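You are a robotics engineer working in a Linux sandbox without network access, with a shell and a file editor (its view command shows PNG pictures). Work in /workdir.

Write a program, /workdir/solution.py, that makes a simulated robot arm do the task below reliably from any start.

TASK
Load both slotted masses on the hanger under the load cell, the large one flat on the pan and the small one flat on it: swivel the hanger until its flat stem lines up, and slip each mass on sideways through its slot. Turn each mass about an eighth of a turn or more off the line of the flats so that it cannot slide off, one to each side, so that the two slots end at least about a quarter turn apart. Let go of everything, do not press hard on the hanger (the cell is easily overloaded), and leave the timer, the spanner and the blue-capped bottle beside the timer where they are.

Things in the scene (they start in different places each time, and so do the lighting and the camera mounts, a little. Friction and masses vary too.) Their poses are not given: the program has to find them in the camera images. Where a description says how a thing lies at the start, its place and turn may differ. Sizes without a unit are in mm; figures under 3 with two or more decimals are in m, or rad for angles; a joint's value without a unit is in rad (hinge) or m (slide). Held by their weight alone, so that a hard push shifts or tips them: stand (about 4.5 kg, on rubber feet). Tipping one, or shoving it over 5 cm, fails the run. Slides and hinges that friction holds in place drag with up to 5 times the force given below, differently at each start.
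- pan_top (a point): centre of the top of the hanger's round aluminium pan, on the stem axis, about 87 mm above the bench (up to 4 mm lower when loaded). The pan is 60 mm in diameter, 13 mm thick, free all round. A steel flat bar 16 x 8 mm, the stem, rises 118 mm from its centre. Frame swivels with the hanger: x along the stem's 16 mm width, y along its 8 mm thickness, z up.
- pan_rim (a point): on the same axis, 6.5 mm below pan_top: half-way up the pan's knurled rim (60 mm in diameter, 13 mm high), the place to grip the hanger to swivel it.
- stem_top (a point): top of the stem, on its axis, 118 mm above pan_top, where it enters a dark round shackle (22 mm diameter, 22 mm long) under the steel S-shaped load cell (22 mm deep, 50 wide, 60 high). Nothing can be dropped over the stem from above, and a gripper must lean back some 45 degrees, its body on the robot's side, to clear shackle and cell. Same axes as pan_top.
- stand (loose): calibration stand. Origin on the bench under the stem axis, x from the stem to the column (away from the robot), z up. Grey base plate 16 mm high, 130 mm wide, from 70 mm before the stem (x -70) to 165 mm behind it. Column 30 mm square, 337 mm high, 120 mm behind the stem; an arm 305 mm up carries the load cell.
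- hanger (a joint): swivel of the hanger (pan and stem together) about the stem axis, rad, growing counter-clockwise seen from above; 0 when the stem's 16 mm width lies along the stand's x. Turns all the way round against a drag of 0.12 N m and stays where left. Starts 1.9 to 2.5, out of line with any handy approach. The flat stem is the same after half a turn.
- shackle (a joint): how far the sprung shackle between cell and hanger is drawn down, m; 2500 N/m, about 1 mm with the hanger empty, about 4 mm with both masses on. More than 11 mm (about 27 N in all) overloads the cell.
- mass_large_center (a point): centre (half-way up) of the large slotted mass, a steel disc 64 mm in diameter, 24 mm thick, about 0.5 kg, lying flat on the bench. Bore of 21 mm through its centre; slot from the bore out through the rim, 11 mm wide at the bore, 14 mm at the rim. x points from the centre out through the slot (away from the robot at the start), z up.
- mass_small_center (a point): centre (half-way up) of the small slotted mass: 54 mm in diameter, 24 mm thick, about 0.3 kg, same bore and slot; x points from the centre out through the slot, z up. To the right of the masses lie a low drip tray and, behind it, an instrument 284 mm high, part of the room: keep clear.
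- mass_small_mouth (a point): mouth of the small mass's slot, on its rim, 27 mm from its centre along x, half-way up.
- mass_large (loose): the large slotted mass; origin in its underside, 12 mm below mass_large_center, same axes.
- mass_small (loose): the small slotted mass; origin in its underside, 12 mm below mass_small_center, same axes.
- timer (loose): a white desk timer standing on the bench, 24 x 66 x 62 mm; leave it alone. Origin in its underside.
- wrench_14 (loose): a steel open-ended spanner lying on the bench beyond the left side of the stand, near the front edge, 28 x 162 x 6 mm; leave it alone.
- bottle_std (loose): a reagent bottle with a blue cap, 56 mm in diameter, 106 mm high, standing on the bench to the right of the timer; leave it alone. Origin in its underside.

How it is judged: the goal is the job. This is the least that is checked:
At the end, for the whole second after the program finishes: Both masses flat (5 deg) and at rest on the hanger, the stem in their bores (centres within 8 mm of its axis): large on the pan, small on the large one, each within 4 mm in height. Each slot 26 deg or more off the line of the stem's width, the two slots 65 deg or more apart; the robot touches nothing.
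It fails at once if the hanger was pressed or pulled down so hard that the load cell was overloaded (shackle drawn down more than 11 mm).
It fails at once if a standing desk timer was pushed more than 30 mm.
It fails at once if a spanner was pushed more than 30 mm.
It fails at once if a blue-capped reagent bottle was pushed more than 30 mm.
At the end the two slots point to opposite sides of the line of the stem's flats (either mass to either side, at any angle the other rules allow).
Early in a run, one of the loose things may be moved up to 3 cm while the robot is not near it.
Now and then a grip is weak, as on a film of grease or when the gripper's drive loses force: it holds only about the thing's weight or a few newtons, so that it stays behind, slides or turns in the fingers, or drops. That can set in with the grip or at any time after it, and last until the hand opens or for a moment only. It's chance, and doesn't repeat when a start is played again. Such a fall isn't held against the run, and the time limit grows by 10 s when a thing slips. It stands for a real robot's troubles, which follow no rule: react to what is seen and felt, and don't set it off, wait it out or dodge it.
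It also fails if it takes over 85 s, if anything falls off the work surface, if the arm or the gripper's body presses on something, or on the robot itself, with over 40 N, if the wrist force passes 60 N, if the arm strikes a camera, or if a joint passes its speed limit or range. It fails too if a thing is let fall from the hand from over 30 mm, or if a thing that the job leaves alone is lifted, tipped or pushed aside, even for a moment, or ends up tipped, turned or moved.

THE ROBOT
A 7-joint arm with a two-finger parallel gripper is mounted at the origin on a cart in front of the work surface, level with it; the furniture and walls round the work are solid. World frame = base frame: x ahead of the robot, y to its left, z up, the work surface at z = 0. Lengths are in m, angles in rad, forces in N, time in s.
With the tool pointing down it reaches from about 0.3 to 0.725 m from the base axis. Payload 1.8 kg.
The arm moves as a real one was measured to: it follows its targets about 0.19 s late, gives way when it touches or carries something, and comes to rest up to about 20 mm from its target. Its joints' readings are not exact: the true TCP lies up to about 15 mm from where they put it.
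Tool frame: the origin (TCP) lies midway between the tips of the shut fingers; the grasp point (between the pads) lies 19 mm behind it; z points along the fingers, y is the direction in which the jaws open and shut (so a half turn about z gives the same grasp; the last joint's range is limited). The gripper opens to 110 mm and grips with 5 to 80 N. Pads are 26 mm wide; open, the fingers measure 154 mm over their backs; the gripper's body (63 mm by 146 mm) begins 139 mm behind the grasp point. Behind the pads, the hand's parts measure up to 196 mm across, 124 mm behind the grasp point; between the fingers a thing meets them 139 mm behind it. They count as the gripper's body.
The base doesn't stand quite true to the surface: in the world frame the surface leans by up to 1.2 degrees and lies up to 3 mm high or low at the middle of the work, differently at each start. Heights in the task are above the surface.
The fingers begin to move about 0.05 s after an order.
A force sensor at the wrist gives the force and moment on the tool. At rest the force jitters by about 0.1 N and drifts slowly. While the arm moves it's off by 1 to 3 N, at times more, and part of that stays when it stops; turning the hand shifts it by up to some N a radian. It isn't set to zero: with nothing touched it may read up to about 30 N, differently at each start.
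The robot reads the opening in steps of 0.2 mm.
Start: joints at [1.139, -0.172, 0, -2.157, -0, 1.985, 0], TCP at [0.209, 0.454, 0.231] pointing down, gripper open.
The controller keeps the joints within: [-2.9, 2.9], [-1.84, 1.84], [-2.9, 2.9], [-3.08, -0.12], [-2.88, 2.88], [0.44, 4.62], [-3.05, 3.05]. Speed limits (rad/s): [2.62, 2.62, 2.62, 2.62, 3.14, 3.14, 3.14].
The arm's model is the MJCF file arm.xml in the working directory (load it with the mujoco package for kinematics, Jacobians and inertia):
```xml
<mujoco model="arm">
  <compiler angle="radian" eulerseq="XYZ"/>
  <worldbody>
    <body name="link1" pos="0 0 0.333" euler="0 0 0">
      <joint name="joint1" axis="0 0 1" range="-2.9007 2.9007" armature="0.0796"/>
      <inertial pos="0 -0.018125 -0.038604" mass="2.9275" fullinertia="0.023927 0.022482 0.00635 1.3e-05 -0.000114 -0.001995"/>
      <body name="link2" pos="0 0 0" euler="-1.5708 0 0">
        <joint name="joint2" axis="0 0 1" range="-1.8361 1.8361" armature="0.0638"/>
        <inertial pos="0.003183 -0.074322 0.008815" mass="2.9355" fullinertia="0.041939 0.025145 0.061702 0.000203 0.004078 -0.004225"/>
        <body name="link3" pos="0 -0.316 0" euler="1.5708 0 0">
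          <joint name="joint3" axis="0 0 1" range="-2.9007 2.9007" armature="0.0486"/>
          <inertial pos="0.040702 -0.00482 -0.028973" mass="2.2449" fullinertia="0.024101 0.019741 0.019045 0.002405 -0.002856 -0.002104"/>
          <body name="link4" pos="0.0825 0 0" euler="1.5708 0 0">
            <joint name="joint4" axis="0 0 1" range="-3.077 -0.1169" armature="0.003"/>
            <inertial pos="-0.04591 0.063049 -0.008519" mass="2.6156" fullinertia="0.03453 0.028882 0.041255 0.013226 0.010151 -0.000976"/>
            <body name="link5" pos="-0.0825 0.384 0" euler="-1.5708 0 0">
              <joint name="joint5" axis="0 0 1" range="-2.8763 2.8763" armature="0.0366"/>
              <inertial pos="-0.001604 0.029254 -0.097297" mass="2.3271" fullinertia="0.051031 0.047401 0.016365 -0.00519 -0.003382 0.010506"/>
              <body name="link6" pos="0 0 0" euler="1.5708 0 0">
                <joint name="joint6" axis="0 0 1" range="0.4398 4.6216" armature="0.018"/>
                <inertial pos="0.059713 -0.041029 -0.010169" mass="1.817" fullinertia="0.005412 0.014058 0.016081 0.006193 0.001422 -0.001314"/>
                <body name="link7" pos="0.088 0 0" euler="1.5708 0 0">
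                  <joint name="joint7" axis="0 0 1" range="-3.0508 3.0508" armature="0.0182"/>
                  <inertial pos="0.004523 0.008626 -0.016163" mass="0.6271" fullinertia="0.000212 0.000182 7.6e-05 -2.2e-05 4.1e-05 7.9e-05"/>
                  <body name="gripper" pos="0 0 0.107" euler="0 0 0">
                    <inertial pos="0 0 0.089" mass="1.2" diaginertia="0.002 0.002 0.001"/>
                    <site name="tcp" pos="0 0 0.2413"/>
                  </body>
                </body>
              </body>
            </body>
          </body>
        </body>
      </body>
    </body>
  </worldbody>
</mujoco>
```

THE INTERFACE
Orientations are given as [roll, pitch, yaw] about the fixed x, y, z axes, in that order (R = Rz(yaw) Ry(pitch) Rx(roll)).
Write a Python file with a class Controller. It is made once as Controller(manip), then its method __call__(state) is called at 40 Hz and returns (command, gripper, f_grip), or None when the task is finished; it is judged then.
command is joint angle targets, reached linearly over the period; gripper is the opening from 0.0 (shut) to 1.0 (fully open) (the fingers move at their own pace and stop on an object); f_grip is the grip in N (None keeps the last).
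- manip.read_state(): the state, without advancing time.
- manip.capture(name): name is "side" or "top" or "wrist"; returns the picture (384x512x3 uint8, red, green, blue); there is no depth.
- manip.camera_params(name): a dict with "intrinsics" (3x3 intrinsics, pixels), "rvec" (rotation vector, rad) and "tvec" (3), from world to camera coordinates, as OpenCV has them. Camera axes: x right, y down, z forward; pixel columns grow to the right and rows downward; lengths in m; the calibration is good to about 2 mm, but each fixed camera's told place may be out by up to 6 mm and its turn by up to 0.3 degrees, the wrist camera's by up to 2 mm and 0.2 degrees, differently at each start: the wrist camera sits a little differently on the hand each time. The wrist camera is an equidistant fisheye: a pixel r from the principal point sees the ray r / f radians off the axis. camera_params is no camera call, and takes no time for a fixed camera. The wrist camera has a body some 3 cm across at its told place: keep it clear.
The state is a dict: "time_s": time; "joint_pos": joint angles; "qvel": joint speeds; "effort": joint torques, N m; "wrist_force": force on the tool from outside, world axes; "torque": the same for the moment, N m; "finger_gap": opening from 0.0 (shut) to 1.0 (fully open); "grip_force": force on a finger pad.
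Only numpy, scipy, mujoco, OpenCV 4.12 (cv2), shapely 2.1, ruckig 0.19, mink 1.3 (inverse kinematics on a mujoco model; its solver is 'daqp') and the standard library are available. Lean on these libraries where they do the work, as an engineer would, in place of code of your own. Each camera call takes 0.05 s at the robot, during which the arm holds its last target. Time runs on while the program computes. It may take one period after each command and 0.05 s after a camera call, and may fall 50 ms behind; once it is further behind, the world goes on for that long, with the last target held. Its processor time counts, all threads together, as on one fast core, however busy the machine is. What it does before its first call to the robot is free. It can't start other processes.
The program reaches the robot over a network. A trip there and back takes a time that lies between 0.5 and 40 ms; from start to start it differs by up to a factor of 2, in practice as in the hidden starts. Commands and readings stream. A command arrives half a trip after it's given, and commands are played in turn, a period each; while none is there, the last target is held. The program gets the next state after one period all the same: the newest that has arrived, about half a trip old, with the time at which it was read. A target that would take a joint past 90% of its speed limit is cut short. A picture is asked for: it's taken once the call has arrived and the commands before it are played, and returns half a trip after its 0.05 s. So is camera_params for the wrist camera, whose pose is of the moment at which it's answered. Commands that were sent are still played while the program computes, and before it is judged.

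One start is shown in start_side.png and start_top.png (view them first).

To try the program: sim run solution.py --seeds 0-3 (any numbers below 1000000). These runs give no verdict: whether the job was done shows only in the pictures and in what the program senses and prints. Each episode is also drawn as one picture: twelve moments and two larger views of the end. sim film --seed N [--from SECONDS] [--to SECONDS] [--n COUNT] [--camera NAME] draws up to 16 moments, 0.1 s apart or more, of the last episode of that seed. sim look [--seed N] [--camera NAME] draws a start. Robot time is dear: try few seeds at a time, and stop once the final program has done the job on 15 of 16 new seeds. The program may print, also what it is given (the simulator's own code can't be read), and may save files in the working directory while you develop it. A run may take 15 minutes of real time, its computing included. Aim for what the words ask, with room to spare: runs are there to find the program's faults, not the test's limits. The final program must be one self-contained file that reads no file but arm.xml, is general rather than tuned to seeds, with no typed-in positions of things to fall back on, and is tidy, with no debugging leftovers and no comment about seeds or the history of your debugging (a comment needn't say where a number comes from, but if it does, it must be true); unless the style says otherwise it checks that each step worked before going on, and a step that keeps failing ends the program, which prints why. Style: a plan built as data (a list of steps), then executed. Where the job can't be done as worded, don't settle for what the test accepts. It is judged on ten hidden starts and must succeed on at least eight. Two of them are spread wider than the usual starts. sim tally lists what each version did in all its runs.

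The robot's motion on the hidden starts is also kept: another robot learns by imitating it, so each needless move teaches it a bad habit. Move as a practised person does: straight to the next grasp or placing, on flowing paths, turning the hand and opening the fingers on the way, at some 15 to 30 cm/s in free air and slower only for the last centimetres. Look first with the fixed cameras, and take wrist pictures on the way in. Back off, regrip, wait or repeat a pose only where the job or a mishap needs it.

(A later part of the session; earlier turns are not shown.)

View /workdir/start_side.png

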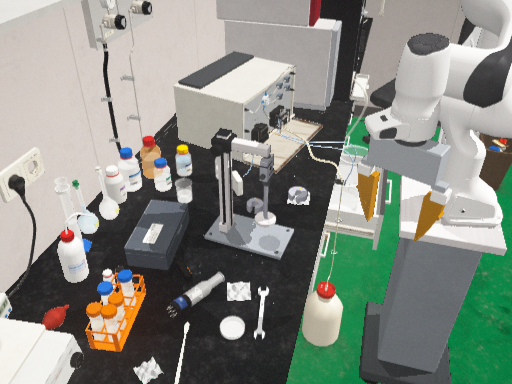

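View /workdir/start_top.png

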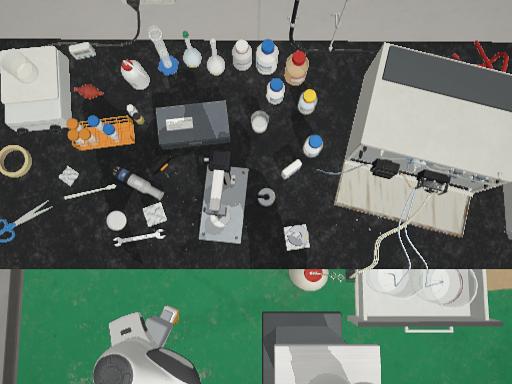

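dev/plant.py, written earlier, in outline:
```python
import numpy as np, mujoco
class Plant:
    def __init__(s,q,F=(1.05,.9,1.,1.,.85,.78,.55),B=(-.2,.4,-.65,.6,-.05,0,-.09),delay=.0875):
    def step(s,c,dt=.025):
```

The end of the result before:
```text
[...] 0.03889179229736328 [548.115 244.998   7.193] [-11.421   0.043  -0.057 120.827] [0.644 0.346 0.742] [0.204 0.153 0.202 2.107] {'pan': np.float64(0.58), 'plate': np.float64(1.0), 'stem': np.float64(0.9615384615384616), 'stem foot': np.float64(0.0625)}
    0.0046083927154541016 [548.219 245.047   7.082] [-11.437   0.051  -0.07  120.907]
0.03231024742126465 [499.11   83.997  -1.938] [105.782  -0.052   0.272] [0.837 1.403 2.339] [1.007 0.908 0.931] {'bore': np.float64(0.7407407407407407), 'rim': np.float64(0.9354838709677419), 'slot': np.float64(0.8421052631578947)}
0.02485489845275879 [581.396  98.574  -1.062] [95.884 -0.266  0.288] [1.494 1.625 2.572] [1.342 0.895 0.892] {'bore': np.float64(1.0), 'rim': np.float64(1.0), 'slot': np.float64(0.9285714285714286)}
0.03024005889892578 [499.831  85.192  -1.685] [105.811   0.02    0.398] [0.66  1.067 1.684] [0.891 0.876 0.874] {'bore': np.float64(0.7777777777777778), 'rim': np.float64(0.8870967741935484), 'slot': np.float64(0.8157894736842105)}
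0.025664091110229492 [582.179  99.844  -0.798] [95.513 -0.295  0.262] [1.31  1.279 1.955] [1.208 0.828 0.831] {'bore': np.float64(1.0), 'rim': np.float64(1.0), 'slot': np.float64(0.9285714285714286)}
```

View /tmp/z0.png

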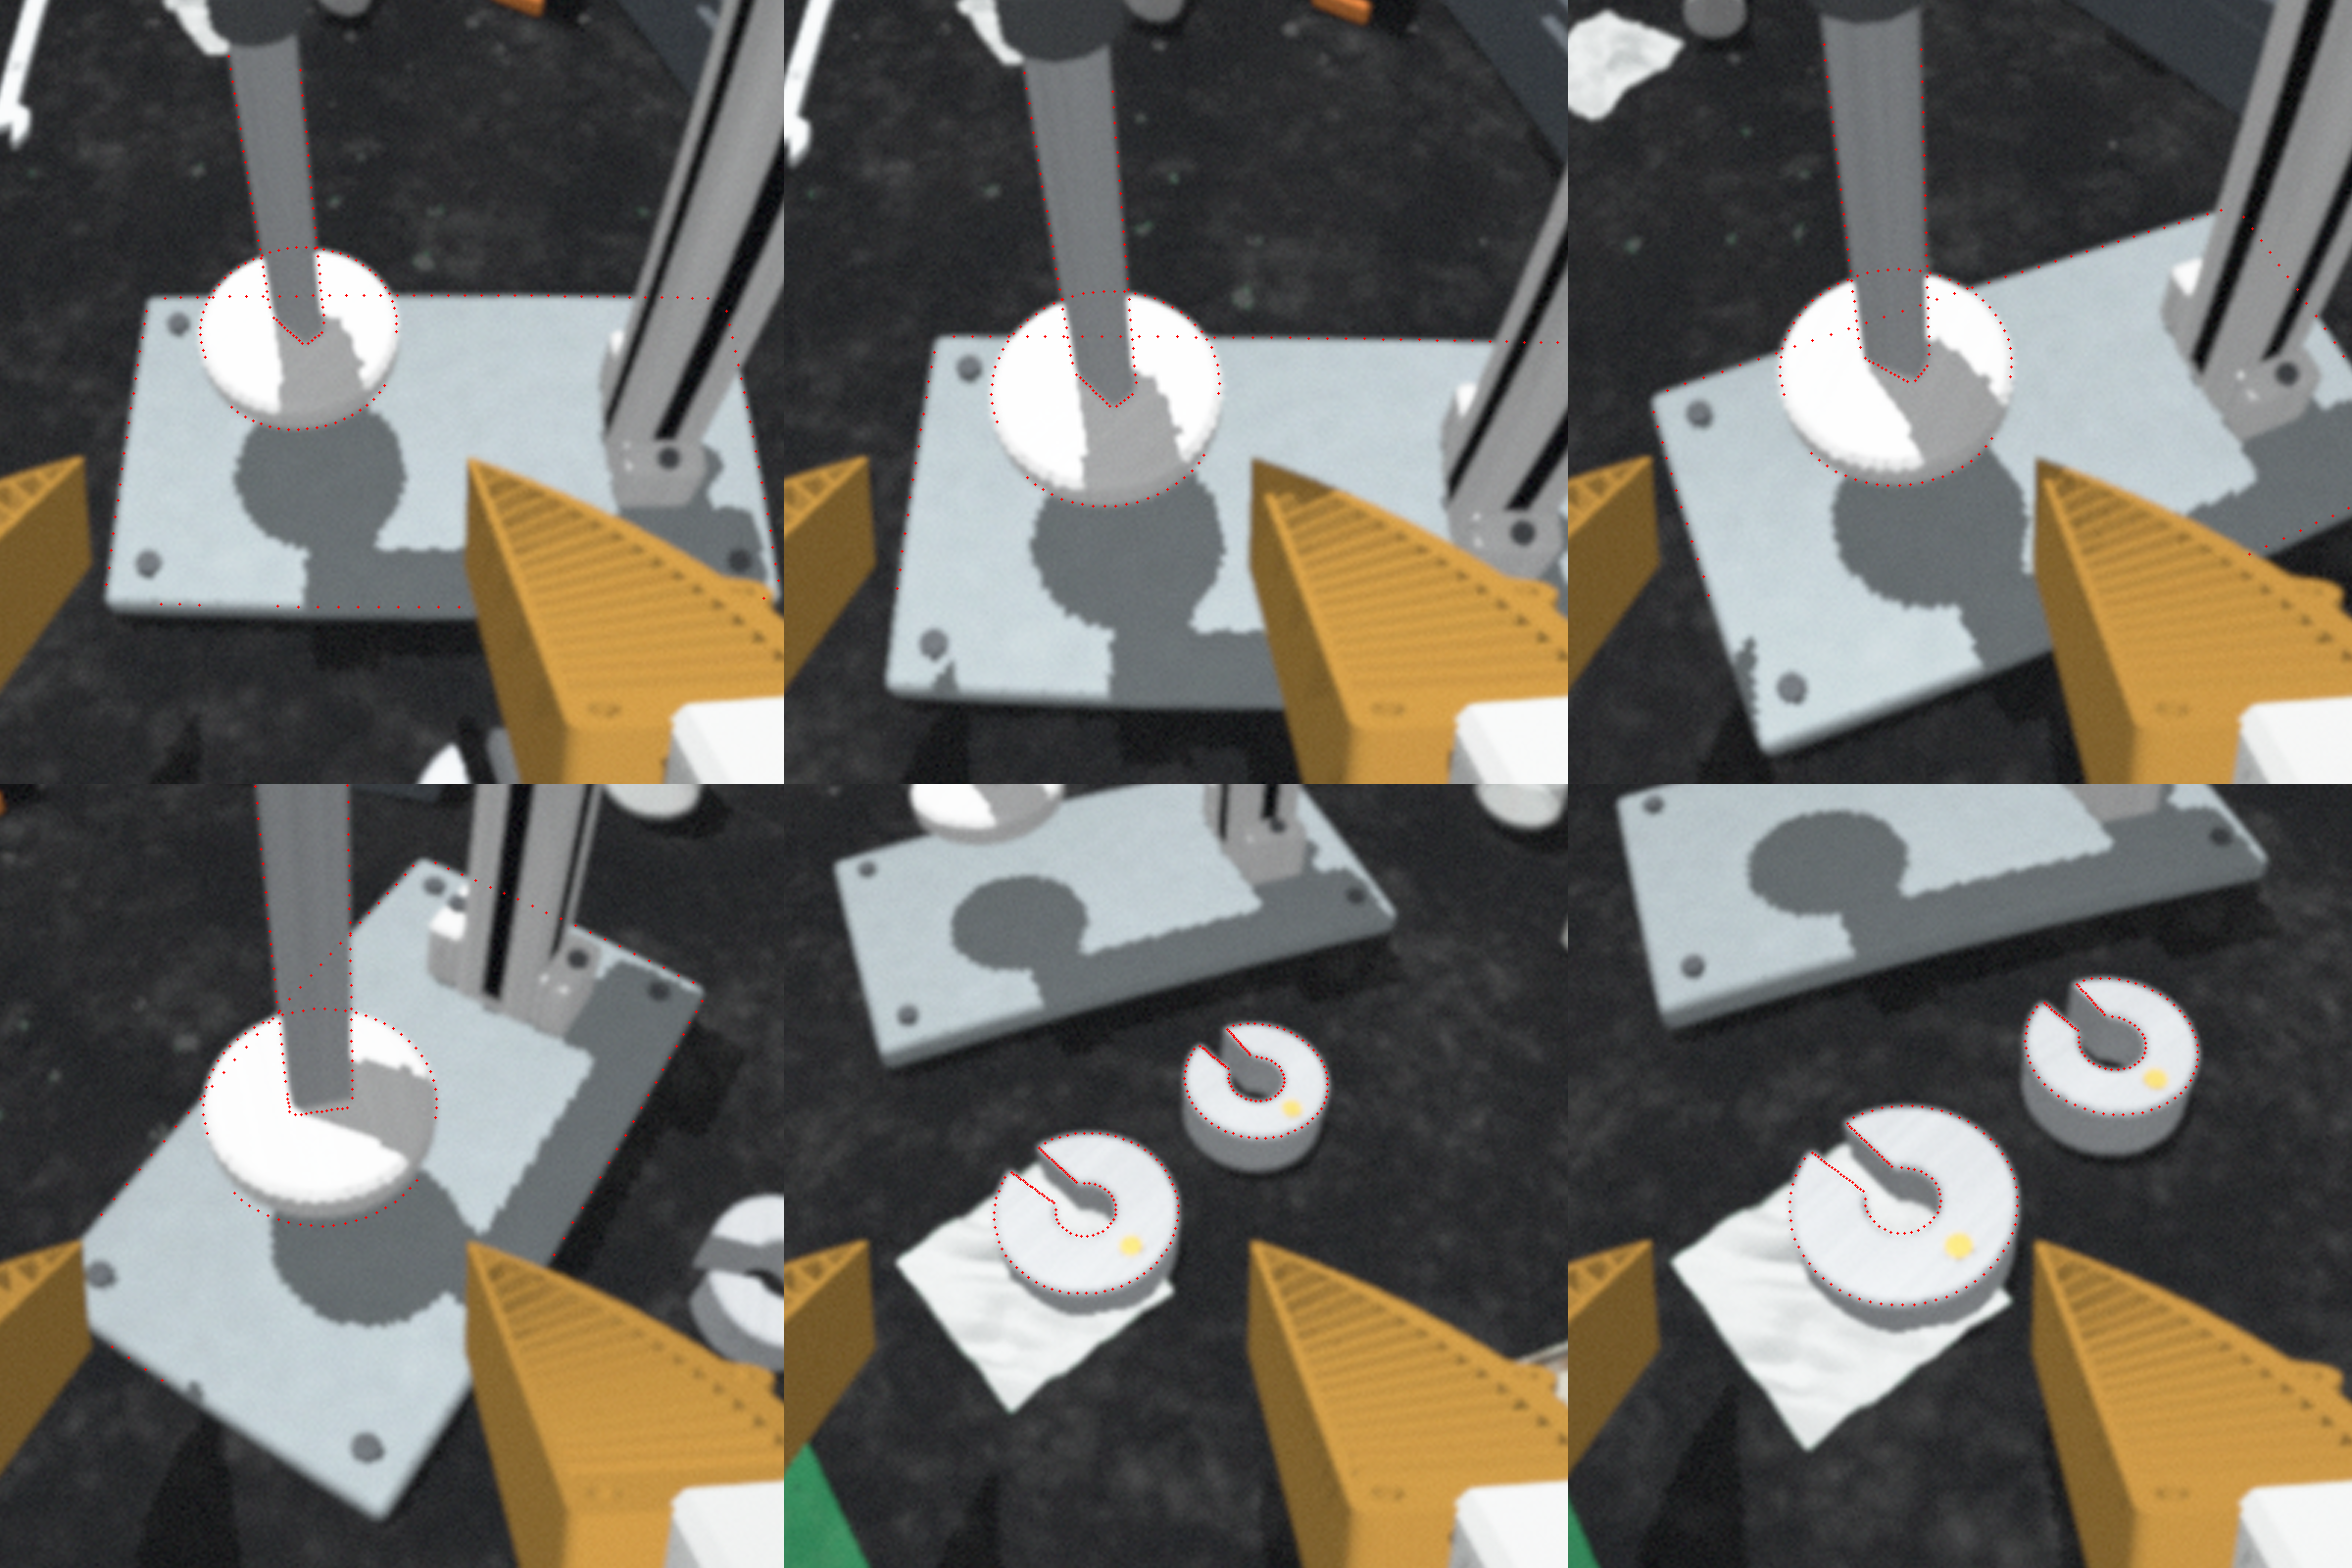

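```bash
cd /workdir/dev; cat > p2_arm.py <<'E'
# ---------------------------------------------------------------- the arm

class Kinematics:
    """Forward and inverse kinematics.

    Leaning the hand outwards nearly straightens the wrist. Carrying the elbow out to the left
    keeps it clear of that singularity at every heading the job needs.
    """
    POSTURE = np.array([1.4, 0.65, -1.25, -2.3, 1.7, 2.1, -2.1])
    POSTURE_COST = np.array([1.0, 4.0, 2.0, 0.1, 0.5, 0.1, 1.0]) * 5e-4

    def __init__(self):
        self.model = mujoco.MjModel.from_xml_path("arm.xml")
        self.data = mujoco.MjData(self.model)
        self.configuration = mink.Configuration(self.model)
        self.hand_task = mink.FrameTask("tcp", "site", position_cost=1.0, orientation_cost=0.3)
        self.posture_task = mink.PostureTask(self.model, cost=self.POSTURE_COST)
        self.posture_task.set_target(self.POSTURE)
        self.limits = [mink.ConfigurationLimit(self.model, min_distance_from_limits=0.07)]

    def forward(self, q):
        self.data.qpos[:] = q
        mujoco.mj_kinematics(self.model, self.data)
        return self.data.site("tcp").xpos.copy(), self.data.site("tcp").xmat.reshape(3, 3).copy()

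    def dynamics(self, q):
        """The Jacobians of flange and TCP, and the inertia matrix."""
        self.data.qpos[:] = q
        mujoco.mj_forward(self.model, self.data)
        flange, tcp = np.zeros((6, 7)), np.zeros((6, 7))
        mujoco.mj_jacBody(self.model, self.data, flange[:3], flange[3:], self.model.body("gripper").id)
        mujoco.mj_jacSite(self.model, self.data, tcp[:3], tcp[3:], self.model.site("tcp").id)
        inertia = np.zeros((7, 7))
        for row, unit in zip(inertia, np.eye(7)):
            mujoco.mj_mulM(self.model, self.data, row, unit)
        return flange, tcp, inertia

    def inverse(self, pose, seed, iterations=3):
        self.configuration.update(seed)
        rotation = mink.SO3.from_matrix(hand_rotation(*pose[3:]))
        self.hand_task.set_target(mink.SE3.from_rotation_and_translation(rotation, pose[:3]))
        for _ in range(iterations):
            step = mink.solve_ik(self.configuration, [self.hand_task, self.posture_task], 1.0,
                                 "daqp", damping=1e-5, limits=self.limits)
            self.configuration.integrate_inplace(step / max(1.0, np.abs(step).max() / 0.3), 1.0)
        return self.configuration.q.copy()


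def smooth_step(share):
    s = np.clip(share, 0.0, 1.0)
    return s ** 3 * (10 - 15 * s + 6 * s ** 2)


class Path:
    """A sum of minimum-jerk strokes; one that starts before the last has ended blends into it."""

    def __init__(self, start):
        self.time = 0.0
        self.stop_at(start)

    def stop_at(self, place):
        self.goal, self.strokes, self.end = np.array(place, float), [], self.time

    def move(self, goal, duration):
        self.strokes = [s for s in self.strokes if s[0] + s[1] > self.time]
        self.strokes.append((self.time, duration, goal - self.goal))
        self.goal, self.end = np.array(goal, float), max(self.end, self.time + duration)

    def at(self, ahead=0.0):
        return self.goal - sum(change * (1 - smooth_step((self.time + ahead - start) / duration))
                               for start, duration, change in self.strokes)


class Servo:
    """Turns wanted joint angles into targets that make up for the arm's softness and friction.

    Gains, friction and delay are fitted to the arm's logged efforts and motion.
    """
    JOINT_STIFFNESS = np.diag([40.0, 30, 50, 25, 35, 25, 10])
    JOINT_DAMPING = np.diag([4.0, 6, 5, 5, 3, 2, 1])
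    FLANGE_STIFFNESS = np.diag([400.0, 400, 400, 15, 15, 15])
    FLANGE_DAMPING = np.diag([37.0, 37, 37, 2, 2, 2])
    FRICTION = 0.8 * np.array([1.1, 0.75, 0.9, 1.05, 0.8, 0.8, 0.55])
    DELAY = 0.11
    GAIN, INTEGRAL_GAIN, CREEP_SPEED, CREEP_ERROR = 0.5, 3.0, 0.02, 0.003

    def __init__(self, kinematics, q, time):
        self.kinematics = kinematics
        self.history = deque([(time - PERIOD, q)], maxlen=20)
        self.velocity, self.acceleration, self.sliding, self.bias, self.error = np.zeros((5, 7))

    def target(self, wanted, dt, state, payload, in_contact):
        """In contact the position feedback fades out, so that the arm gives way."""
        velocity = (wanted - self.history[-1][1]) / dt
        self.acceleration += 0.5 * (np.clip((velocity - self.velocity) / dt, -6, 6) - self.acceleration)
        self.velocity = velocity
        self.history.append((max(state["time_s"], self.history[-1][0] + PERIOD), wanted))
        times, angles = map(np.array, zip(*self.history))
        due = np.array([np.interp(state["time_s"] - self.DELAY, times, a) for a in angles.T])
        error = np.zeros(7) if in_contact else np.clip(due - state["joint_pos"], -0.05, 0.05)
        self.error += 0.6 * (error - self.error)

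        flange, tcp, inertia = self.kinematics.dynamics(wanted)
        stiffness = self.JOINT_STIFFNESS + flange.T @ self.FLANGE_STIFFNESS @ flange
        damping = self.JOINT_DAMPING + flange.T @ self.FLANGE_DAMPING @ flange
        moving = np.clip(velocity / self.CREEP_SPEED, -1, 1)
        sliding = moving + (1 - np.abs(moving)) * np.clip(self.error / self.CREEP_ERROR, -1, 1)
        self.sliding += 0.5 * (sliding - self.sliding)
        calm = 1 / (1 + (np.abs(velocity).max() / 0.6) ** 2)
        self.bias = np.clip(self.bias + self.INTEGRAL_GAIN * calm * PERIOD * stiffness @ self.error,
                            -2 * self.FRICTION, 2 * self.FRICTION)
        torque = (damping @ velocity + inertia @ self.acceleration + self.FRICTION * self.sliding
                  + self.bias + tcp[2] * payload)
        return wanted + self.GAIN * self.error + np.linalg.solve(stiffness, torque)


E
cat > ts.py <<'E'
import os,sys;os.chdir('/workdir');sys.path.insert(0,'dev')
from plant import Plant
exec(open('dev/p0_head.py').read()+open('dev/p2_arm.py').read())
np.set_printoptions(precision=2,suppress=True,linewidth=200)
K=Kinematics();L=42*DEG
def run(fs,delay,verbose=False):
    x=np.array([.5,.2,.12,80*DEG,L]);q=K.inverse(x,K.POSTURE,50)
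    p=Plant(q,np.array([1.131,.74,.88,1.052,.768,.831,.567])*fs,[-.2,.41,-.5,.4,-.13,-.09,-.06],delay);S=Servo(K,q,0);P=Path(x);E=[];C=[];H=[]
    for d,T,w in (([0,0,0,0,0],.1,.5),([0,-.15,-.03,-.4,0],1.1,.1),([0,.01,-.07,0,0],.8,.4),([0,0,.09,0,0],.7,0),([.02,.1,0,0,0],1,.3),([.002,0,0,0,0],.3,.3),([0,.05,0,0,0],1.3,.3),([0,0,0,.84,0],1.3,.3),([0,0,-.008,0,0],.6,1)):
        P.move(P.goal+d,T)
        for i in range(round((T+w)*40)):
            P.time+=PERIOD;q=K.inverse(P.at(),q);c=S.target(q,PERIOD,dict(time_s=p.d.time,joint_pos=p.d.qpos.copy()),0,False);C.append(c)
            H.append(P.at(-S.DELAY)[:3]);E.append((K.forward(p.d.qpos)[0]-H[-1])*1e3);p.step(c)
            if verbose and len(E)%5==0:print('%.2f'%P.time,E[-1],S.error*1e3)
    E=np.array(E)[25:];return np.sqrt((E**2).sum(1).mean()),np.linalg.norm(E,axis=1)[-190:].mean(),np.abs(np.diff(C,2,axis=0)).mean()*1e3
if __name__=='__main__':
  base=dict(GAIN=.5,INTEGRAL_GAIN=3.,CREEP_SPEED=.02,CREEP_ERROR=.003,DELAY=.11,FRICTION=Servo.FRICTION)
  for k,vs in dict(GAIN=[.2,.5,.8,1.1],INTEGRAL_GAIN=[1.5,4.5,6],CREEP_SPEED=[.005,.01,.04],CREEP_ERROR=[.0015,.006,.012],DELAY=[.09,.1,.12],FRICTION=[Servo.FRICTION*.85,Servo.FRICTION*1.2]).items():
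    for v in vs:
        for a,b in base.items(): setattr(Servo,a,b)
        setattr(Servo,k,v);print(k,np.ravel(v)[0],*[np.array(run(*c)) for c in ((1,.0927),(.75,.1),(1.25,.085))])
E
python ts.py
cat > tf.py <<'E'
from ts import *
Q0=np.array([1.139,-.172,0,-2.157,0,1.985,0])
for S in ([.45,.13,.14],[.45,.33,.14],[.55,.3,.14]):
    q1=K.inverse(np.array([*S,85*DEG,L]),K.POSTURE,60);p0=K.forward(Q0)[0];print(S);qp=Q0
    for s in np.linspace(0,1,9):
        q=Q0+(q1-Q0)*s
        pt=p0+(np.array(S)-p0)*s;Rt=hand_rotation(1.139+(85*DEG-1.139)*s,L*s);qq=q.copy()
        for i in range(4):
            p,R=K.forward(qq);J=K.dynamics(qq)[1];W=np.r_[1,1,1,.1,.1,.1]
            e=np.r_[pt-p,Rotation.from_matrix(Rt@R.T).as_rotvec()]*W;J=J*W[:,None];w=np.diag([1,3,1,1,1,1,1])*.03**2
            qq+=np.linalg.solve(J.T@J+w,J.T@e+w@(q-qq))
        p,R=K.forward(qq);print('  ',qq,p,R[:,2],R[:,1],abs(qq-qp).max()*8);qp=qq
E
python tf.py
```

```text
GAIN 0.2 [2.35 1.81 0.69] [2.33 1.45 0.82] [3.3  2.26 0.63]
GAIN 0.5 [2.49 1.97 0.7 ] [2.52 1.84 0.82] [3.09 2.25 0.65]
GAIN 0.8 [2.73 1.93 0.71] [3.26 2.78 0.89] [3.24 2.38 0.67]
GAIN 1.1 [5.87 6.23 1.02] [13.71 15.03  1.42] [4.58 4.   0.82]
INTEGRAL_GAIN 1.5 [2.26 1.6  0.67] [2.14 1.49 0.79] [2.93 2.08 0.62]
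INTEGRAL_GAIN 4.5 [2.87 2.52 0.72] [3.45 2.86 0.94] [3.28 2.59 0.69]
INTEGRAL_GAIN 6 [3.76 3.27 0.83] [5.04 4.49 1.03] [3.7  3.28 0.74]
CREEP_SPEED 0.005 [2.4  1.82 0.83] [2.53 1.77 0.96] [2.95 2.15 0.77]
CREEP_SPEED 0.01 [2.4  1.81 0.76] [2.54 1.87 0.9 ] [2.99 2.19 0.71]
CREEP_SPEED 0.04 [2.61 2.05 0.65] [2.65 1.94 0.77] [3.23 2.42 0.61]
CREEP_ERROR 0.0015 [2.47 1.89 0.77] [2.58 1.84 0.99] [2.99 2.18 0.69]
CREEP_ERROR 0.006 [2.51 1.96 0.65] [2.59 1.77 0.73] [3.18 2.36 0.61]
CREEP_ERROR 0.012 [2.73 2.39 0.62] [2.67 1.98 0.67] [3.46 2.73 0.6 ]
DELAY 0.09 [3.28 2.1  0.76] [3.86 2.23 0.94] [3.56 2.52 0.69]
DELAY 0.1 [2.76 1.98 0.72] [3.17 2.13 0.9 ] [3.3  2.43 0.68]
DELAY 0.12 [2.32 1.81 0.68] [2.23 1.87 0.77] [3.07 2.24 0.62]
FRICTION 0.7480000000000001 [2.84 2.18 0.63] [2.51 1.77 0.69] [3.47 2.46 0.59]
FRICTION 1.056 [2.25 1.92 0.83] [2.99 2.42 1.18] [2.59 1.95 0.73]
[0.45, 0.13, 0.14]
   [ 1.14 -0.17  0.   -2.16 -0.    1.98  0.  ] [0.21 0.45 0.23] [-0.  0. -1.] [ 0.91 -0.42 -0.  ] 5.250499392692139e-05
   [ 1.17 -0.25 -0.15 -2.27  0.01  2.04 -0.17] [0.24 0.41 0.22] [-0.03  0.04 -1.  ] [ 0.93 -0.37 -0.04] 1.3603595037961123
   [ 1.15 -0.3  -0.27 -2.35  0.05  2.09 -0.38] [0.27 0.38 0.21] [-0.07  0.1  -0.99] [ 0.95 -0.3  -0.1 ] 1.7132071648709206
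   [ 1.06 -0.32 -0.35 -2.41  0.15  2.12 -0.68] [0.3  0.34 0.19] [-0.14  0.18 -0.97] [ 0.96 -0.23 -0.18] 2.3304272591419077
   [ 0.88 -0.2  -0.38 -2.42  0.4   2.07 -1.11] [0.31 0.3  0.15] [-0.31  0.3  -0.9 ] [ 0.93 -0.11 -0.35] 3.49181890871889
   [ 1.19  0.49 -0.97 -2.28  0.95  1.56 -1.78] [0.26 0.27 0.06] [-0.65  0.47 -0.6 ] [ 0.69  0.03 -0.72] 5.478975124243249
   [ 1.89  0.67 -1.92 -2.44  1.15  1.61 -2.06] [0.39 0.21 0.15] [-0.13  0.55 -0.82] [ 0.98 -0.07 -0.2 ] 7.599432192413038
   [ 1.75  0.64 -1.91 -2.47  1.22  1.62 -2.27] [0.42 0.17 0.15] [-0.02  0.63 -0.78] [ 0.99 -0.08 -0.09] 1.688189872324294
   [ 1.51  0.67 -1.8  -2.45  1.3   1.57 -2.45] [0.45 0.13 0.14] [ 0.06  0.67 -0.74] [ 1.   -0.09 -0.  ] 1.8853662674100544
[0.45, 0.33, 0.14]
   [ 1.14 -0.17  0.   -2.16 -0.    1.98  0.  ] [0.21 0.45 0.23] [-0.  0. -1.] [ 0.91 -0.42 -0.  ] 5.250499392692139e-05
   [ 1.22 -0.2  -0.16 -2.22  0.01  2.06 -0.14] [0.24 0.44 0.22] [-0.02  0.05 -1.  ] [ 0.93 -0.37 -0.04] 1.3145785739818474
   [ 1.27 -0.22 -0.32 -2.28  0.05  2.14 -0.32] [0.27 0.43 0.21] [-0.05  0.12 -0.99] [ 0.95 -0.31 -0.09] 1.434139146589515
   [ 1.28 -0.21 -0.45 -2.31  0.15  2.19 -0.56] [0.3  0.41 0.19] [-0.1   0.2  -0.97] [ 0.96 -0.24 -0.15] 1.8810591860580876
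   [ 1.25 -0.12 -0.55 -2.3   0.37  2.19 -0.89] [0.33 0.4  0.17] [-0.2   0.29 -0.94] [ 0.96 -0.15 -0.25] 2.6858238444447835
   [ 1.72  0.41 -1.25 -2.15  0.91  1.81 -1.44] [0.33 0.38 0.11] [-0.42  0.32 -0.85] [ 0.89 -0.05 -0.46] 5.6145758246543425
   [ 2.21  0.61 -1.84 -2.37  1.23  1.9  -1.72] [0.39 0.36 0.16] [-0.08  0.5  -0.86] [ 0.98 -0.1  -0.14] 4.733211818984712
   [ 2.12  0.62 -1.82 -2.43  1.39  1.9  -1.95] [0.42 0.35 0.15] [-0.   0.6 -0.8] [ 0.99 -0.09 -0.07] 1.8058320028694048
   [ 1.96  0.66 -1.74 -2.45  1.54  1.84 -2.14] [0.45 0.33 0.14] [ 0.06  0.67 -0.74] [ 1.   -0.09 -0.  ] 1.5191710448613716
[0.55, 0.3, 0.14]
   [ 1.14 -0.17  0.   -2.16 -0.    1.98  0.  ] [0.21 0.45 0.23] [-0.  0. -1.] [ 0.91 -0.42 -0.  ] 5.250499392692139e-05
   [ 1.16 -0.19 -0.13 -2.22  0.02  2.06 -0.17] [0.25 0.44 0.22] [-0.02  0.05 -1.  ] [ 0.93 -0.37 -0.03] 1.369918851864031
   [ 1.16 -0.19 -0.26 -2.26  0.07  2.14 -0.38] [0.3  0.42 0.21] [-0.04  0.12 -0.99] [ 0.95 -0.31 -0.08] 1.6659709463088044
   [ 1.17 -0.18 -0.4  -2.28  0.18  2.2  -0.64] [0.34 0.4  0.2 ] [-0.08  0.22 -0.97] [ 0.96 -0.25 -0.13] 2.044828739273558
   [ 1.19 -0.12 -0.57 -2.27  0.34  2.24 -0.94] [0.38 0.38 0.18] [-0.11  0.32 -0.94] [ 0.97 -0.18 -0.18] 2.4540272631885047
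   [ 1.32 -0.01 -0.85 -2.21  0.58  2.19 -1.29] [0.43 0.36 0.17] [-0.15  0.43 -0.89] [ 0.97 -0.11 -0.21] 2.8091887674892275
   [ 1.7   0.32 -1.42 -2.16  1.01  1.99 -1.7 ] [0.47 0.34 0.16] [-0.11  0.53 -0.84] [ 0.98 -0.08 -0.17] 4.577915610000661
   [ 1.62  0.49 -1.46 -2.19  1.28  1.92 -1.96] [0.51 0.32 0.15] [-0.    0.61 -0.8 ] [ 0.99 -0.09 -0.07] 2.1553796088954265
   [ 1.45  0.63 -1.4  -2.15  1.47  1.81 -2.14] [0.55 0.3  0.14] [ 0.06  0.67 -0.74] [ 1.   -0.09 -0.  ] 1.5016656032795623
```

```bash
cd /workdir/dev; cat > tf.py <<'E'
from ts import *
from scipy.optimize import least_squares
Q0=np.array([1.139,-.172,0,-2.157,0,1.985,0]);p0=K.forward(Q0)[0]
G=[([.45,.13,.14],85),([.45,.33,.14],85),([.55,.3,.14],85),([.55,.15,.14],85)]
Q1=[K.inverse(np.array([*S,y*DEG,L]),K.POSTURE,60) for S,y in G]
def res(B,pr=False):
    o=[B*.003]
    for (S,y),q1 in zip(G,Q1):
        for s in np.linspace(0,1,9):
            p,R=K.forward(Q0+(q1-Q0)*s+4*s*(1-s)*B)
            o+=[p-(p0+(np.array(S)-p0)*s),.08*Rotation.from_matrix(hand_rotation(1.139+(y*DEG-1.139)*s,L*s)@R.T).as_rotvec()]
            if pr:print(p,R[:,2],R[:,1])
        if pr:print()
    return np.concatenate(o)
B=least_squares(res,np.zeros(7)).x;print(B);res(B.round(2),True)
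Servo.GAIN=.25;Servo.INTEGRAL_GAIN=1.5;Servo.DELAY=.12;Servo.CREEP_SPEED=.01;Servo.FRICTION*=1.1
print(run(1,.0927,True))
E
python tf.py
```

```text
[ 0.33 -0.12 -0.45  0.11 -0.08  0.01 -0.13]
[0.21 0.45 0.23] [-0.  0. -1.] [ 0.91 -0.42 -0.  ]
[0.26 0.41 0.21] [-0.19  0.03 -0.98] [ 0.92 -0.34 -0.19]
[0.3  0.36 0.18] [-0.34  0.09 -0.94] [ 0.9  -0.26 -0.35]
[0.32 0.31 0.16] [-0.42  0.18 -0.89] [ 0.87 -0.18 -0.45]
[0.35 0.27 0.15] [-0.44  0.31 -0.84] [ 0.87 -0.1  -0.49]
[0.37 0.23 0.14] [-0.39  0.44 -0.81] [ 0.89 -0.04 -0.45]
[0.39 0.2  0.15] [-0.28  0.55 -0.79] [ 0.94 -0.01 -0.34]
[0.42 0.17 0.15] [-0.12  0.63 -0.76] [ 0.98 -0.03 -0.18]
[0.45 0.13 0.14] [ 0.06  0.67 -0.74] [ 1.   -0.09 -0.  ]

[0.21 0.45 0.23] [-0.  0. -1.] [ 0.91 -0.42 -0.  ]
[0.24 0.44 0.21] [-0.19  0.06 -0.98] [ 0.92 -0.33 -0.2 ]
[0.26 0.42 0.18] [-0.33  0.13 -0.93] [ 0.91 -0.24 -0.35]
[0.28 0.4  0.16] [-0.4   0.22 -0.89] [ 0.88 -0.16 -0.44]
[0.31 0.39 0.15] [-0.41  0.33 -0.85] [ 0.88 -0.09 -0.46]
[0.34 0.38 0.15] [-0.36  0.45 -0.82] [ 0.91 -0.04 -0.41]
[0.37 0.37 0.15] [-0.25  0.55 -0.8 ] [ 0.95 -0.01 -0.31]
[0.41 0.36 0.15] [-0.11  0.63 -0.77] [ 0.99 -0.03 -0.17]
[0.45 0.33 0.14] [ 0.06  0.67 -0.74] [ 1.   -0.09 -0.  ]

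[0.21 0.45 0.23] [-0.  0. -1.] [ 0.91 -0.42 -0.  ]
[0.26 0.44 0.23] [-0.16  0.09 -0.98] [ 0.92 -0.34 -0.18]
[0.3  0.43 0.22] [-0.26  0.19 -0.95] [ 0.92 -0.25 -0.31]
[0.35 0.41 0.21] [-0.31  0.29 -0.9 ] [ 0.91 -0.17 -0.37]
[0.39 0.39 0.21] [-0.3   0.4  -0.87] [ 0.92 -0.1  -0.37]
[0.43 0.38 0.2 ] [-0.25  0.5  -0.83] [ 0.95 -0.05 -0.31]
[0.47 0.36 0.2 ] [-0.16  0.58 -0.8 ] [ 0.98 -0.03 -0.22]
[0.51 0.34 0.18] [-0.06  0.64 -0.77] [ 0.99 -0.04 -0.1 ]
[0.55 0.3  0.14] [ 0.06  0.67 -0.74] [ 1.   -0.09 -0.  ]

[0.21 0.45 0.23] [-0.  0. -1.] [ 0.91 -0.42 -0.  ]
[0.27 0.42 0.23] [-0.16  0.07 -0.98] [ 0.92 -0.34 -0.17]
[0.33 0.39 0.22] [-0.27  0.16 -0.95] [ 0.92 -0.27 -0.3 ]
[0.37 0.35 0.21] [-0.32  0.26 -0.91] [ 0.91 -0.18 -0.37]
[0.41 0.31 0.2 ] [-0.32  0.37 -0.87] [ 0.92 -0.11 -0.38]
[0.45 0.27 0.2 ] [-0.26  0.48 -0.84] [ 0.94 -0.06 -0.33]
[0.49 0.24 0.19] [-0.17  0.57 -0.81] [ 0.97 -0.03 -0.23]
[0.52 0.2  0.17] [-0.06  0.63 -0.77] [ 0.99 -0.04 -0.11]
[0.55 0.15 0.14] [ 0.06  0.67 -0.74] [ 1.   -0.09 -0.  ]

0.12 [-0.02  0.02 -0.02] [-0.01  0.01 -0.04  0.02 -0.01 -0.01 -0.02]
0.25 [-0.04  0.05 -0.04] [-0.03  0.04 -0.11  0.05 -0.02 -0.04 -0.06]
0.38 [-0.06  0.08 -0.07] [-0.05  0.05 -0.17  0.07 -0.04 -0.06 -0.1 ]
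0.50 [-0.08  0.11 -0.09] [-0.06  0.06 -0.22  0.1  -0.07 -0.07 -0.13]
0.63 [-0.1   0.13 -0.11] [-0.07  0.07 -0.28  0.13 -0.09 -0.08 -0.15]
0.75 [-0.12  0.18 -0.12] [-0.09  0.07 -0.35  0.11 -0.09 -0.08 -0.18]
0.88 [-0.5   2.07 -0.24] [-0.34  0.48 -2.73 -1.75  0.57  0.47 -0.7 ]
1.00 [-0.58  3.19 -0.85] [-2.33  2.63 -5.   -1.03 -0.84 -3.29 -2.78]
1.12 [-1.08  2.5  -0.86] [-4.35  6.15 -2.85  2.25 -0.79 -5.74 -4.07]
1.25 [-1.24  0.69 -0.55] [-2.44  8.64 -0.14  4.67 -0.4  -5.02 -1.87]
1.37 [-0.94 -0.76 -0.25] [ 1.49  9.86  0.67  4.92 -0.33 -3.76  0.46]
1.50 [-0.34 -0.98  0.02] [ 3.9   9.98 -0.08  3.38 -0.48 -3.27  0.85]
1.62 [ 0.24 -0.08  0.4 ] [ 2.62  8.8  -0.33  1.51 -0.54 -3.11 -0.14]
1.75 [0.59 1.34 0.66] [-1.26  6.41  0.16  0.16 -0.63 -2.91 -0.52]
1.87 [0.53 0.94 0.33] [-2.38  3.27  0.18 -0.24 -0.59 -2.76 -0.5 ]
2.00 [0.41 0.63 0.64] [-3.32  1.52  1.64 -0.29  0.28 -2.12 -1.19]
2.12 [0.46 0.66 1.71] [-5.67 -1.19  5.91 -0.85  2.24  1.79 -4.8 ]
2.25 [0.29 0.71 0.21] [-3.42 -2.22  1.81 -0.84  0.09  0.66 -3.94]
2.37 [-1.41  1.04 -2.06] [-0.02 -1.68 -4.27  1.8  -2.57 -0.69 -0.26]
2.50 [-2.44  1.02 -2.89] [ 2.46 -0.95 -7.22  3.67 -3.4  -0.85  2.32]
2.62 [-1.55  0.59 -1.57] [ 1.81 -0.29 -4.54  2.81 -2.29 -0.15  1.65]
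2.75 [0.38 0.19 0.02] [-0.59 -0.5  -0.44  0.23 -1.44 -0.41  0.12]
2.87 [0.9 0.4 0.4] [-0.76 -0.14 -0.15 -1.1  -1.51 -0.45  0.04]
3.00 [0.88 0.37 0.39] [-0.75 -0.16 -0.11 -1.11 -1.45 -0.43  0.04]
3.12 [0.85 0.35 0.37] [-0.7  -0.17 -0.12 -1.08 -1.39 -0.43  0.06]
3.25 [ 0.64 -0.54 -1.98] [ 6.82 -2.26 -8.13 -2.25 -4.36 -0.98  4.89]
3.37 [ 0.01 -2.23 -2.61] [ 10.21  -2.03 -10.39  -1.41  -3.45  -3.97   8.03]
3.50 [ 0.94 -1.06  1.33] [-2.02  5.03  3.25  0.48  1.04 -6.33  4.01]
3.62 [1.96 0.21 3.84] [-11.07   6.63  12.45  -0.18   2.13  -5.51  -0.05]
3.75 [ 0.95 -0.41  1.46] [-6.55  1.88  7.09  0.57 -0.22 -3.31  1.44]
3.87 [ 0.21 -0.44  0.24] [-2.95  0.83  2.48  0.77  0.07 -3.1   2.75]
4.00 [-0.7  -1.17 -0.5 ] [ 4.51  1.88 -1.19 -0.34  2.78  0.99  5.34]
4.12 [-0.51 -1.54  0.08] [ 9.57  3.04 -1.83 -1.1   3.01  5.53  6.39]
4.25 [-0.18 -0.05  0.2 ] [ 5.32  3.27 -1.01 -0.73  1.38  3.61  4.08]
4.37 [-0.82  2.3  -0.52] [-2.09  1.85 -1.41  0.62 -0.93  0.24  0.89]
4.50 [-1.5   2.88 -1.31] [-5.29 -1.57 -2.47  1.71 -2.07 -0.42 -0.93]
4.62 [-0.97  1.43 -1.24] [-2.42 -4.92 -3.13  0.65 -1.64  1.23 -1.36]
4.75 [-0.2  -0.92 -0.72] [ 2.39 -5.2  -2.05 -0.03 -0.41  3.03  0.38]
4.88 [ 0.16 -1.47 -0.59] [ 3.73 -1.9  -1.59  0.12 -0.25  0.83  0.92]
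5.00 [ 0.11 -1.11 -0.47] [ 3.69  0.   -1.52  0.11 -0.27  0.65  0.84]
5.13 [ 0.04 -0.84 -0.45] [ 3.19  0.12 -1.46  0.11 -0.27  0.61  0.72]
5.25 [-0.58 -0.66 -0.32] [ 0.48 -0.46  0.54  1.66 -0.4   0.9   0.79]
5.38 [-0.59  0.11  0.17] [-2.4  -1.45  2.4   2.12 -0.7   1.58  0.99]
5.50 [-0.43  0.34  0.27] [-2.45 -1.63  2.08  1.42 -0.74  1.67  0.86]
5.63 [-0.42  0.32  0.25] [-2.36 -1.63  1.97  1.36 -0.71  1.61  0.71]
5.75 [-0.41  0.29  0.22] [-2.26 -1.62  1.88  1.32 -0.67  1.55  0.58]
5.88 [-0.43 -0.33  0.17] [-0.86 -1.48  1.88  1.23  0.04  2.25  1.19]
6.00 [-0.35 -1.69 -0.18] [ 2.82 -1.15  1.19  1.06  1.39  3.21  2.57]
6.13 [-0.21 -1.75 -0.54] [ 4.04 -0.87 -0.23  0.93  0.74  2.25  2.56]
6.25 [-0.49 -0.73 -0.8 ] [ 1.93 -0.92 -1.01  1.16 -0.16  0.84  1.39]
6.38 [-0.67  0.19 -0.83] [-0.6  -1.45 -1.13  1.17 -0.52 -0.08 -0.05]
6.50 [-0.07  0.62 -0.34] [-0.75 -2.25 -1.5  -0.54 -0.2  -0.22 -1.54]
6.63 [0.47 0.6  0.12] [ 0.18 -1.67 -1.52 -1.9   0.24 -0.29 -1.79]
6.75 [0.59 0.26 0.29] [ 1.17 -0.06 -1.1  -1.95  0.56 -0.24 -0.78]
6.88 [ 0.47 -0.18  0.26] [ 1.93  1.27 -0.58 -1.3   0.71  0.09  0.46]
7.00 [ 0.46 -0.53  0.25] [ 2.53  1.04 -0.22 -0.99  0.92  0.78  0.82]
7.13 [ 0.45 -0.5   0.24] [ 2.52  0.92 -0.22 -0.96  0.85  0.87  0.69]
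7.25 [ 0.42 -0.42  0.24] [ 2.36  0.91 -0.24 -0.94  0.8   0.84  0.56]
7.38 [ 0.38 -0.3   0.23] [ 1.72  0.81 -0.12 -0.74  0.46  0.49  0.14]
7.50 [-0.01 -0.12 -0.15] [-7.24 -0.8   2.39  2.86 -3.57 -7.19 -5.84]
7.63 [-0.78  1.19 -0.86] [-12.91  -2.18   2.51   4.11  -3.95 -10.64  -9.62]
7.75 [-0.41  0.54 -0.86] [-8.54 -1.85  1.45  2.78 -2.16 -7.28 -7.82]
7.88 [ 0.7  -1.43  0.12] [-0.17  1.61  0.83  0.97  0.21 -3.56 -3.37]
8.00 [ 1.64 -2.13  1.43] [ 5.95  6.1  -0.83 -0.81  2.04 -2.25 -0.81]
8.13 [ 1.8  -0.42  2.2 ] [ 6.37  9.14 -3.61 -2.03  2.82 -3.62 -1.9 ]
8.25 [1.34 1.67 1.34] [ 1.9   6.18 -4.25 -2.86  1.88 -4.53 -4.37]
8.38 [ 0.67  2.64 -0.46] [-2.95  0.78 -3.18 -2.93  0.5  -5.04 -5.46]
8.50 [ 0.17  2.02 -1.52] [-5.03 -2.26 -1.31 -1.39 -0.42 -4.96 -4.67]
8.63 [ 0.22  0.25 -1.49] [-4.44 -2.87  1.28  0.82 -1.2  -3.84 -3.16]
8.75 [ 0.96 -1.03 -0.89] [-1.71 -2.12  1.85  0.9  -1.47 -3.3  -2.65]
8.88 [ 1.25 -1.24 -0.21] [-0.37 -0.67  1.86  0.88 -1.46 -3.03 -2.29]
9.00 [ 0.85 -0.85  0.17] [-0.43 -0.13  1.93  0.82 -1.28 -1.55 -2.09]
9.13 [0.12 0.15 1.01] [-1.43  1.29  1.98  0.39  0.03  0.05 -2.93]
9.25 [-1.06  0.93  1.38] [-0.68  2.39  0.42 -0.44  2.07  3.15 -2.9 ]
9.38 [-1.12  0.68  0.92] [ 0.97  1.48 -0.86 -1.17  2.29  4.2  -1.92]
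9.50 [-0.8   0.15  0.57] [ 1.72  0.54 -0.96 -1.44  2.09  3.72 -1.31]
9.63 [-0.59  0.01  0.48] [ 1.62  0.3  -0.72 -1.43  1.85  3.08 -1.04]
9.75 [-0.48 -0.04  0.44] [ 1.56  0.26 -0.66 -1.39  1.72  2.71 -0.85]
9.88 [-0.43 -0.05  0.43] [ 1.52  0.25 -0.64 -1.35  1.62  2.51 -0.69]
10.00 [-0.4  -0.05  0.42] [ 1.48  0.25 -0.62 -1.31  1.53  2.41 -0.55]
10.13 [-0.37 -0.04  0.41] [ 1.44  0.25 -0.6  -1.27  1.44  2.32 -0.43]
10.25 [-0.34 -0.04  0.41] [ 1.4   0.25 -0.58 -1.23  1.35  2.23 -0.33]
10.38 [-0.31 -0.03  0.4 ] [ 1.36  0.25 -0.56 -1.19  1.27  2.14 -0.23]
(np.float64(1.7030894039519442), np.float64(1.2288935896697104), np.float64(0.7800623959604749))
```

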